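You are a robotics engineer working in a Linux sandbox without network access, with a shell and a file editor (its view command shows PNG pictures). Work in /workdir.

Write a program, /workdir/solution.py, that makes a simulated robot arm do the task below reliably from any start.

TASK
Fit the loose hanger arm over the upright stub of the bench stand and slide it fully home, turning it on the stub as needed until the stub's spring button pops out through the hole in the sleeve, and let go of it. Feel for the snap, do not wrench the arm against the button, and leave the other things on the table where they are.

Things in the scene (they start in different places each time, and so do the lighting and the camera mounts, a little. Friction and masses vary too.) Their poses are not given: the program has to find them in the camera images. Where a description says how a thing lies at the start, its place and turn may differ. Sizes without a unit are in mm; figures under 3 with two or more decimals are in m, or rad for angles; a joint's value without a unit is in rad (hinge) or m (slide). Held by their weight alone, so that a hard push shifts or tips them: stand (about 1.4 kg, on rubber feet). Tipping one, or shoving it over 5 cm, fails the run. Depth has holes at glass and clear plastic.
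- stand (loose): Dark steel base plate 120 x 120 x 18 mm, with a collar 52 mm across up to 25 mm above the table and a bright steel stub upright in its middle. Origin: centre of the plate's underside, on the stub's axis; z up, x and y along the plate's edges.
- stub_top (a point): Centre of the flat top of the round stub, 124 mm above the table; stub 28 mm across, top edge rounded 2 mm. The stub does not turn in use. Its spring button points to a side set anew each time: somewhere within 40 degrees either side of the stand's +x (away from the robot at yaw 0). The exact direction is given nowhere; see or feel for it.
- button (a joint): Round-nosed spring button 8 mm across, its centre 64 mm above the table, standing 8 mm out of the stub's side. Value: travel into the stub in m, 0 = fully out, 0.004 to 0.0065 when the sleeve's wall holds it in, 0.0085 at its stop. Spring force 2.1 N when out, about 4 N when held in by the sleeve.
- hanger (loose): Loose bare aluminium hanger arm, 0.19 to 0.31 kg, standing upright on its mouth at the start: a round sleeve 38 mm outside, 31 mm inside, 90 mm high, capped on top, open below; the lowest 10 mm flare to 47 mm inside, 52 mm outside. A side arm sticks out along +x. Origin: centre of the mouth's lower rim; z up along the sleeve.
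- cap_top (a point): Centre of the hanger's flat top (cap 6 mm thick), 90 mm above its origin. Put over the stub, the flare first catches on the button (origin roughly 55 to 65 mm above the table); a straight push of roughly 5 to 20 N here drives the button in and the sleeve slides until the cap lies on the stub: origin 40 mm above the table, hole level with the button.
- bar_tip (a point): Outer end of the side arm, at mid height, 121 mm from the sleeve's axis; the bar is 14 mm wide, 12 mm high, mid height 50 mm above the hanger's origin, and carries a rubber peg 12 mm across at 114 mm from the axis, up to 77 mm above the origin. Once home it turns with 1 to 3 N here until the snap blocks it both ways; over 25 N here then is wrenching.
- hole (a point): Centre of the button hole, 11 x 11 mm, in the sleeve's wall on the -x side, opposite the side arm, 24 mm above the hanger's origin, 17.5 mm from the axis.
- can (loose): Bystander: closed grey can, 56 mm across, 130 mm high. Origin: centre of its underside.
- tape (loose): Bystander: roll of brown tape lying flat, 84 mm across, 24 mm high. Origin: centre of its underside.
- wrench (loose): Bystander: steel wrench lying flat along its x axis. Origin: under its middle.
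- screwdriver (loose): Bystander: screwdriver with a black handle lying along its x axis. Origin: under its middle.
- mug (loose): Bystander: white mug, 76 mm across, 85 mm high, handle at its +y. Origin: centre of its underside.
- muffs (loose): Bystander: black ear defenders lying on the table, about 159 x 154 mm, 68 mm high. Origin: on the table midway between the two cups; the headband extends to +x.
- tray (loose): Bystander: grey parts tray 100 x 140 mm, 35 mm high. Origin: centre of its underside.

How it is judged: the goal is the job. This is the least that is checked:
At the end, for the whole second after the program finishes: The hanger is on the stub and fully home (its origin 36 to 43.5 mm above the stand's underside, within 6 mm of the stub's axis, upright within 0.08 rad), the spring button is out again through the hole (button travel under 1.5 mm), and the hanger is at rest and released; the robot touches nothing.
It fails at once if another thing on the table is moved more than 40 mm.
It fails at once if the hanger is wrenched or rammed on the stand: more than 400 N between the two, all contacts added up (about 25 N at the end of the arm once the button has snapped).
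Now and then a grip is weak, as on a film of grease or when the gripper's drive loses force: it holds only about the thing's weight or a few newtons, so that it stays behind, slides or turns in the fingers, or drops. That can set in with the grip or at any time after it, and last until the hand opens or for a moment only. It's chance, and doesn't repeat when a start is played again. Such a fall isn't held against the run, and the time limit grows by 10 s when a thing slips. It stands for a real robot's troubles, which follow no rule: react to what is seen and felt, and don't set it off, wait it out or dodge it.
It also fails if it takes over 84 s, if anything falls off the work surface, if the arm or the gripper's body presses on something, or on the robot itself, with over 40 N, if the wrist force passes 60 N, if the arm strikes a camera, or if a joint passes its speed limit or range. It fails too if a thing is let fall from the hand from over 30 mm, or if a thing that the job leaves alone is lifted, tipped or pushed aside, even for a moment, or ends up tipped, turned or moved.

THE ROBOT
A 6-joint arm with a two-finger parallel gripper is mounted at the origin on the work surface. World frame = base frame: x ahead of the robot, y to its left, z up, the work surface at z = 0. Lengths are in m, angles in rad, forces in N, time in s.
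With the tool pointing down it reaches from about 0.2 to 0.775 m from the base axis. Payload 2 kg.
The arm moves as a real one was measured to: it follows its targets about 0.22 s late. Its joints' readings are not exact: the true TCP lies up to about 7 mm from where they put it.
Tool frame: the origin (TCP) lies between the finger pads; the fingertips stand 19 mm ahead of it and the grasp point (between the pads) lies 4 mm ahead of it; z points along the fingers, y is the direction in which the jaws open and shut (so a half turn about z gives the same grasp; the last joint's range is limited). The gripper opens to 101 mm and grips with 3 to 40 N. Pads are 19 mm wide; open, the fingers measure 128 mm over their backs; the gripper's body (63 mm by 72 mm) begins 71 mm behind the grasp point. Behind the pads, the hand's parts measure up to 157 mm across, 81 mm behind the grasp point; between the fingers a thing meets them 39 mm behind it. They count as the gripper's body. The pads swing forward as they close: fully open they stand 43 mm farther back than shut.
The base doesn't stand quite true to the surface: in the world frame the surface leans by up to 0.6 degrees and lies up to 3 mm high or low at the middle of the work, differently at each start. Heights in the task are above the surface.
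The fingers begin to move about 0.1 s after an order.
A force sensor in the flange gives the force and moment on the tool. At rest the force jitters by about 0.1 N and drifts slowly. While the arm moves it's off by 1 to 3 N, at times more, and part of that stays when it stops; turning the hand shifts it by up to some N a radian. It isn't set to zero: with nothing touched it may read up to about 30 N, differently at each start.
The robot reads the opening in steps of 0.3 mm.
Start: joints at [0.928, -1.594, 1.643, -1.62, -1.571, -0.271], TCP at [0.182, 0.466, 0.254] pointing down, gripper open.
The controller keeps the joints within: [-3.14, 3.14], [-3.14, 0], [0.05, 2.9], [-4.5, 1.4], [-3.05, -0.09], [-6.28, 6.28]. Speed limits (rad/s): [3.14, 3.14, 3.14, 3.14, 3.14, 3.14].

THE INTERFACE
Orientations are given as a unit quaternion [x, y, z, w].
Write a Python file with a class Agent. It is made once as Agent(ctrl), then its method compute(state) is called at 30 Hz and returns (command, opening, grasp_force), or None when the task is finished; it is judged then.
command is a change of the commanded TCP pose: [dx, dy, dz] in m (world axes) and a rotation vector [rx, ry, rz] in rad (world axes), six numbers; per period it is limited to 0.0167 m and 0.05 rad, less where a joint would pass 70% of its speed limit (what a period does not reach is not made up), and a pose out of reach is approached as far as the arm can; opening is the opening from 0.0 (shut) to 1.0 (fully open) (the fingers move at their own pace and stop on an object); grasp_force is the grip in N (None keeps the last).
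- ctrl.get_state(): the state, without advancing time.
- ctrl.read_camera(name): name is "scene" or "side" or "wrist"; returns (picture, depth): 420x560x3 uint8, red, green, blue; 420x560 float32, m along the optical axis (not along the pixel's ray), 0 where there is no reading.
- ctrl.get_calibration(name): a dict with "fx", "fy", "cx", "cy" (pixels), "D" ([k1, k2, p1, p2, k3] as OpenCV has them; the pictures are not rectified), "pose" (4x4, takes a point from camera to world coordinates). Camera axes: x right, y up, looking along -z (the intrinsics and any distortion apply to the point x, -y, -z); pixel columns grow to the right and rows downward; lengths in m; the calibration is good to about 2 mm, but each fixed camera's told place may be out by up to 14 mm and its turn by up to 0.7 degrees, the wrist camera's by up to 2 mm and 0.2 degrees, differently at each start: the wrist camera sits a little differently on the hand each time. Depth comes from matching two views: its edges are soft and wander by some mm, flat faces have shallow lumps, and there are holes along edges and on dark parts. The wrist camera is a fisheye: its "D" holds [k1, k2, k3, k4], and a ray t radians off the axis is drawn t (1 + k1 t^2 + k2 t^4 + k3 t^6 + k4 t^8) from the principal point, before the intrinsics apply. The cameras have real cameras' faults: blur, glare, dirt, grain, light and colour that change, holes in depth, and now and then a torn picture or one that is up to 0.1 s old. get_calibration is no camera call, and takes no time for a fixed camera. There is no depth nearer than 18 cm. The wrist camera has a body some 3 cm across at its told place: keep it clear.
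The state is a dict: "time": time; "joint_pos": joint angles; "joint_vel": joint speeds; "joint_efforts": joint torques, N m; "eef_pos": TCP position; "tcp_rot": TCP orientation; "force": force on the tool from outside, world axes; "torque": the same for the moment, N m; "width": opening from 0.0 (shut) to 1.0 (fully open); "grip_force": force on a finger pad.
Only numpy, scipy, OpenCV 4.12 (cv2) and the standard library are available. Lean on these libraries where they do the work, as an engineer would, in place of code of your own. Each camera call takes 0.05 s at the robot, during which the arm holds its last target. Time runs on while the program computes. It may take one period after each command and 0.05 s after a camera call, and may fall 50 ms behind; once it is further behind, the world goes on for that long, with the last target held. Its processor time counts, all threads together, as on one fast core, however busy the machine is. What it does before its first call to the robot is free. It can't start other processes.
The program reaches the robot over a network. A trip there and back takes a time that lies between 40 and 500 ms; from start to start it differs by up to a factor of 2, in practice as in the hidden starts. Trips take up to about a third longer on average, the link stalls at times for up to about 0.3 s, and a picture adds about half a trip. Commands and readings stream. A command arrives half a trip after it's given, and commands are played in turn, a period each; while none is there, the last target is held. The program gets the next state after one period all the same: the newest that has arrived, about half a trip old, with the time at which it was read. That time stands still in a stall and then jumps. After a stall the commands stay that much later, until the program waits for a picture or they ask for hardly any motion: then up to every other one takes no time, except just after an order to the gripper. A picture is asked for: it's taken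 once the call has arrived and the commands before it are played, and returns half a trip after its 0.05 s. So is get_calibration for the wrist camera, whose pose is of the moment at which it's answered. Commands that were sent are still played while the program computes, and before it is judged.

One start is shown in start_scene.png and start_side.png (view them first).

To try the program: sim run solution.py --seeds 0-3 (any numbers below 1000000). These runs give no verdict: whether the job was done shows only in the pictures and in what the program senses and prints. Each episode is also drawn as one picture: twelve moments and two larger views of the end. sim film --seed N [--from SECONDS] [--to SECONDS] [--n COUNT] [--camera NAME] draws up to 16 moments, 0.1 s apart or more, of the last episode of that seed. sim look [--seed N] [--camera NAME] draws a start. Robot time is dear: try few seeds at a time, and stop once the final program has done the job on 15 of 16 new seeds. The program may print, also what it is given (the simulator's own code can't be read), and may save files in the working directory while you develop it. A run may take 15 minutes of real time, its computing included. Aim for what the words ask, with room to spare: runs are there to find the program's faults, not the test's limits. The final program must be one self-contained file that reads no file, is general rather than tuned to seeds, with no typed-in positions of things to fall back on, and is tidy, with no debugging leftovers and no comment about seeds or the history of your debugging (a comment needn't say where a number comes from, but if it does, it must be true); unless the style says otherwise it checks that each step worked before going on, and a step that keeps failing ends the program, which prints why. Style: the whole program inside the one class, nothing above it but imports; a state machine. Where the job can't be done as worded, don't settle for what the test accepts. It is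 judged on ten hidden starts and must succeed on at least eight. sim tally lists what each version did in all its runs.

View /workdir/start_scene.png

View /workdir/start_side.png

```bash
cd /workdir; ls -la; sim --help; sim run --help; sim look --help; sim film --help; nproc; python3 -V
```

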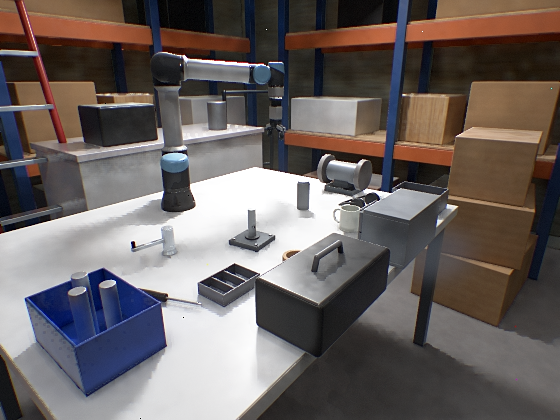

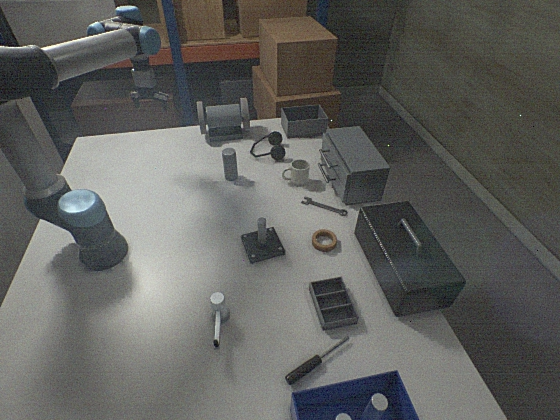

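```text
total 780
drwxr-xr-x  3 agent agent   4096 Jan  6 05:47 .
drwxr-xr-x 23 root  root    4096 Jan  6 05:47 ..
drwxr-xr-x  2 agent agent   4096 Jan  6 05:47 pics
-rw-r--r--  1 agent agent 329417 Jan  1  1970 start_scene.png
-rw-r--r--  1 agent agent 452790 Jan  1  1970 start_side.png
usage: sim [-h] {run,look,film,tally} ...

positional arguments:
  {run,look,film,tally}

options:
  -h, --help            show this help message and exit
usage: sim run [-h] [--seeds SEEDS] [--film] program

positional arguments:
  program

options:
  -h, --help     show this help message and exit
  --seeds SEEDS
  --film
usage: sim look [-h] [--seed SEED] [--camera CAMERA]

options:
  -h, --help       show this help message and exit
  --seed SEED
  --camera CAMERA
usage: sim film [-h] [--seed SEED] [--from START] [--to STOP] [--n N]
                [--camera CAMERA]

options:
  -h, --help       show this help message and exit
  --seed SEED
  --from START
  --to STOP
  --n N
  --camera CAMERA
4
Python 3.13.15
```

```bash
cd /workdir; for s in 1 2 3; do sim look --seed $s --camera side; done; sim look --seed 1 --camera wrist; ls pics; python3 -c "import cv2,scipy,numpy;print(cv2.__version__,scipy.__version__,numpy.__version__)"; python3 -c "import matplotlib"
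```

```text
picture: /workdir/pics/look_1.png
picture: /workdir/pics/look_2.png
picture: /workdir/pics/look_3.png
picture: /workdir/pics/look_4.png
look_1.png
look_2.png
look_3.png
look_4.png
4.12.0 1.16.1 2.3.5
Traceback (most recent call last):
  File "<string>", line 1, in <module>
    import matplotlib
ModuleNotFoundError: No module named 'matplotlib'
```

```bash
cd /workdir; python3 -c "
import cv2,numpy as np
a=[cv2.imread(f'pics/look_{i}.png') for i in (1,2,3,4)]
print([x.shape for x in a])
cv2.imwrite('m.png',np.vstack([np.hstack(a[:2]),np.hstack(a[2:])]))"
```

View /workdir/m.png

```text
[(420, 560, 3), (420, 560, 3), (420, 560, 3), (420, 560, 3)]
```

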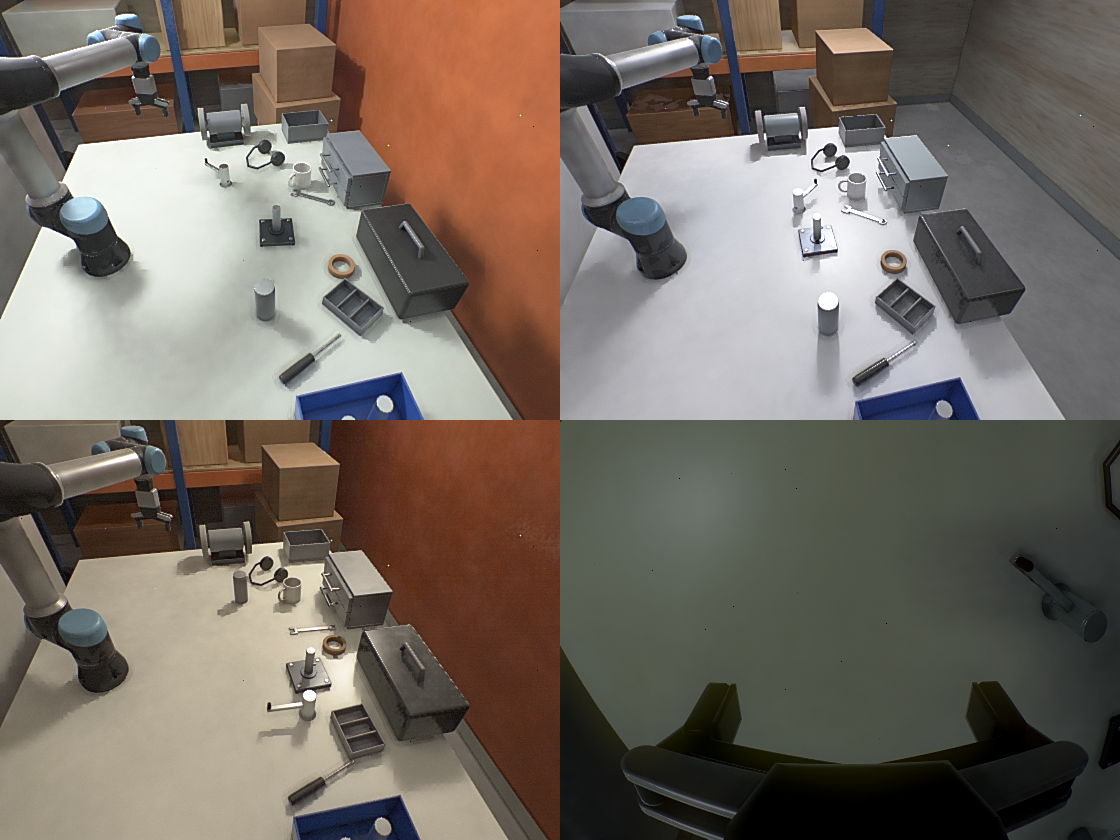

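```bash
cd /workdir; mkdir -p data; cat > probe.py <<'E'
import numpy as np, pickle, time, os
from scipy.spatial.transform import Rotation as R
class Agent:
    def __init__(s, ctrl):
        s.c=ctrl; s.g=None; s.rec=[]; s.log=[]
    def snap(s,n):
        im,d=s.c.read_camera(n); cal=s.c.get_calibration(n)
        s.rec.append((n,im,d,cal,s.c.get_state()))
    def move(s,p,r,v=0.3):
        p0,r0=s.p.copy(),s.r
        rv=(r*r0.inv()).as_rotvec()
        n=int(max(np.linalg.norm(p-p0)/v*1.5,np.linalg.norm(rv)/0.8,0.3)*30)
        last=0
        for i in range(1,n+1):
            u=i/n;u=u*u*(3-2*u)
            yield np.r_[(p-p0)*(u-last),rv*(u-last)]
            last=u
        s.p,s.r=np.array(p),r
        for i in range(25): yield np.zeros(6)
    def run(s):
        st=s.st
        print(st)
        s.p=np.array(st['eef_pos']); s.r=R.from_quat(st['tcp_rot'])
        print(s.r.as_matrix())
        for n in('scene','side','wrist'):
            s.snap(n); print(n,s.rec[-1][3])
        r=R.from_matrix([[0,1,0],[1,0,0],[0,0,-1]]) if s.r.as_matrix()[1,0]>0 else R.from_matrix([[0,-1,0],[-1,0,0],[0,0,-1]])
        for p in ([.42,.25,.26],[.45,0,.26],[.42,-.25,.26]):
            yield from s.move(np.array(p),r)
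            s.snap('wrist'); print(s.st['time'],s.st['eef_pos'],s.st['force'],s.st['joint_pos'])
        k=len(os.listdir('data'))
        pickle.dump((s.rec,s.log),open(f'data/p{k}.pkl','wb'))
    def compute(s,st):
        s.st=st; s.log.append(st)
        if s.g is None: s.g=s.run()
        try: c=next(s.g)
        except StopIteration: return None
        return c,1.0,None
E
sim run probe.py --seeds 0; ls data
```

```text
seed 0: ran (9.1 s)
  peaks (forces smoothed over 0.04 s; joint_speed as a share of its limit): {'wrist_N': 0.79, 'joint_speed': 0.31}
  printed:
    {'time': 0.0, 'joint_pos': array([ 0.927696, -1.5939  ,  1.6434  , -1.6203  , -1.5708  , -0.271308]), 'joint_vel': array([ 0.00047054, -0.00043327, -0.00155203, -0.00054895, -0.00154056,
            0.00020748]), 'joint_efforts': array([ 2.04382020e-02, -2.17585056e+01, -2.24652066e+01, -2.41468503e+00,
           -1.04194169e-02,  1.59159590e-02]), 'eef_pos': array([0.18163593, 0.46583439, 0.25399387]), 'tcp_rot': array([8.25616705e-01, 5.64231386e-01, 2.33057512e-06, 1.14657642e-06]), 'force': array([ 2.57988669,  4.69225427, -7.84253892]), 'torque': array([ 0.11616995, -0.15166113, -0.0511346 ]), 'grip_force': 0.0, 'width': 1.001111111111111}
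    [[ 3.63285886e-01  9.31677715e-01  5.14219230e-06]
     [ 9.31677715e-01 -3.63285886e-01  7.36701978e-07]
     [ 2.55445470e-06  4.52323254e-06 -1.00000000e+00]]
    scene {'fx': 361.52083333333337, 'fy': 361.52083333333337, 'cx': 279.5, 'cy': 209.5, 'D': array([-0.,  0.,  0.,  0.,  0.]), 'pose': array([[ 0.7831287 , -0.22447427,  0.57993167,  1.33274324],
           [ 0.62180096,  0.26984758, -0.73521824, -0.94435913],
           [ 0.00854442,  0.93637257,  0.3509037 ,  0.55938445],
           [ 0.        ,  0.        ,  0.        ,  1.        ]])}
    side {'fx': 342.39625, 'fy': 341.89750000000004, 'cx': 277.02375, 'cy': 207.42624999999998, 'D': array([-0.05383,  0.0624 ,  0.00013,  0.00065, -0.02057]), 'pose': array([[ 0.97037218,  0.17443697, -0.16718124,  0.39858094],
           [-0.24084359,  0.64308676, -0.72693451, -0.83706636],
           [-0.01929221,  0.74566156,  0.66604553,  0.86694624],
           [ 0.        ,  0.        ,  0.        ,  1.        ]])}
    wrist {'fx': 366.8875, 'fy': 366.625, 'cx': 279.5, 'cy': 209.5, 'D': array([-0.012,  0.   ,  0.   ,  0.   ]), 'pose': array([[ 9.31867702e-01,  3.34958854e-01,  1.39374145e-01,
             2.07546141e-01],
           [-3.62797002e-01,  8.59341189e-01,  3.60431763e-01,
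             5.49335152e-01],
           [ 9.59866657e-04, -3.86439241e-01,  9.22314367e-01,
             4.07603334e-01],
           [ 0.00000000e+00,  0.00000000e+00,  0.00000000e+00,
             1.00000000e+00]])}
    2.9417 [0.41997723 0.25002221 0.25999877] [ 0.46905643  4.97542157 -8.0397278 ] [ 0.25926  -1.621992  1.655028 -1.603836 -1.5708   -1.311492]
    5.2417 [4.49997626e-01 4.12750508e-05 2.60001164e-01] [ 0.01605257  4.95530867 -7.94446279] [-0.30228  -1.717956  1.740684 -1.593528 -1.570788 -1.873068]
    7.5417 [ 0.42000555 -0.24996507  0.25999851] [ 0.6290566   5.48366732 -7.88699312] [-0.81456  -1.622004  1.65504  -1.603836 -1.5708   -2.385348]
seed 0 drawn, picture: /workdir/pics/film_1_0.png
1 run
p0.pkl
```

```bash
cd /workdir; cat > v.py <<'E'
import pickle,sys,cv2,numpy as np
rec,log=pickle.load(open(sys.argv[1],'rb'))
def cloud(n,d,cal):
    K=np.array([[cal['fx'],0,cal['cx']],[0,cal['fy'],cal['cy']],[0,0,1]])
    uv=np.stack(np.meshgrid(np.arange(560.),np.arange(420.)),-1).reshape(-1,1,2)
    xy=(cv2.fisheye.undistortPoints(uv,K,cal['D']) if n=='wrist' else cv2.undistortPoints(uv,K,cal['D'])).reshape(420,560,2)
    P=np.stack([xy[...,0]*d,-xy[...,1]*d,-d],-1)
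    return P@cal['pose'][:3,:3].T+cal['pose'][:3,3]
rows=[]
for n,im,d,cal,st in rec:
    P=cloud(n,d,cal)
    h=cv2.applyColorMap(np.clip((P[...,2]+.02)/.16*255,0,255).astype('u1'),cv2.COLORMAP_TURBO);h[d==0]=0
    rows.append(np.hstack([im[...,::-1],h]))
cv2.imwrite('m.png',np.vstack(rows[:3]));cv2.imwrite('m2.png',np.vstack(rows[3:6]))
E
python3 v.py data/p0.pkl
```

View /workdir/m.png

View /workdir/m2.png

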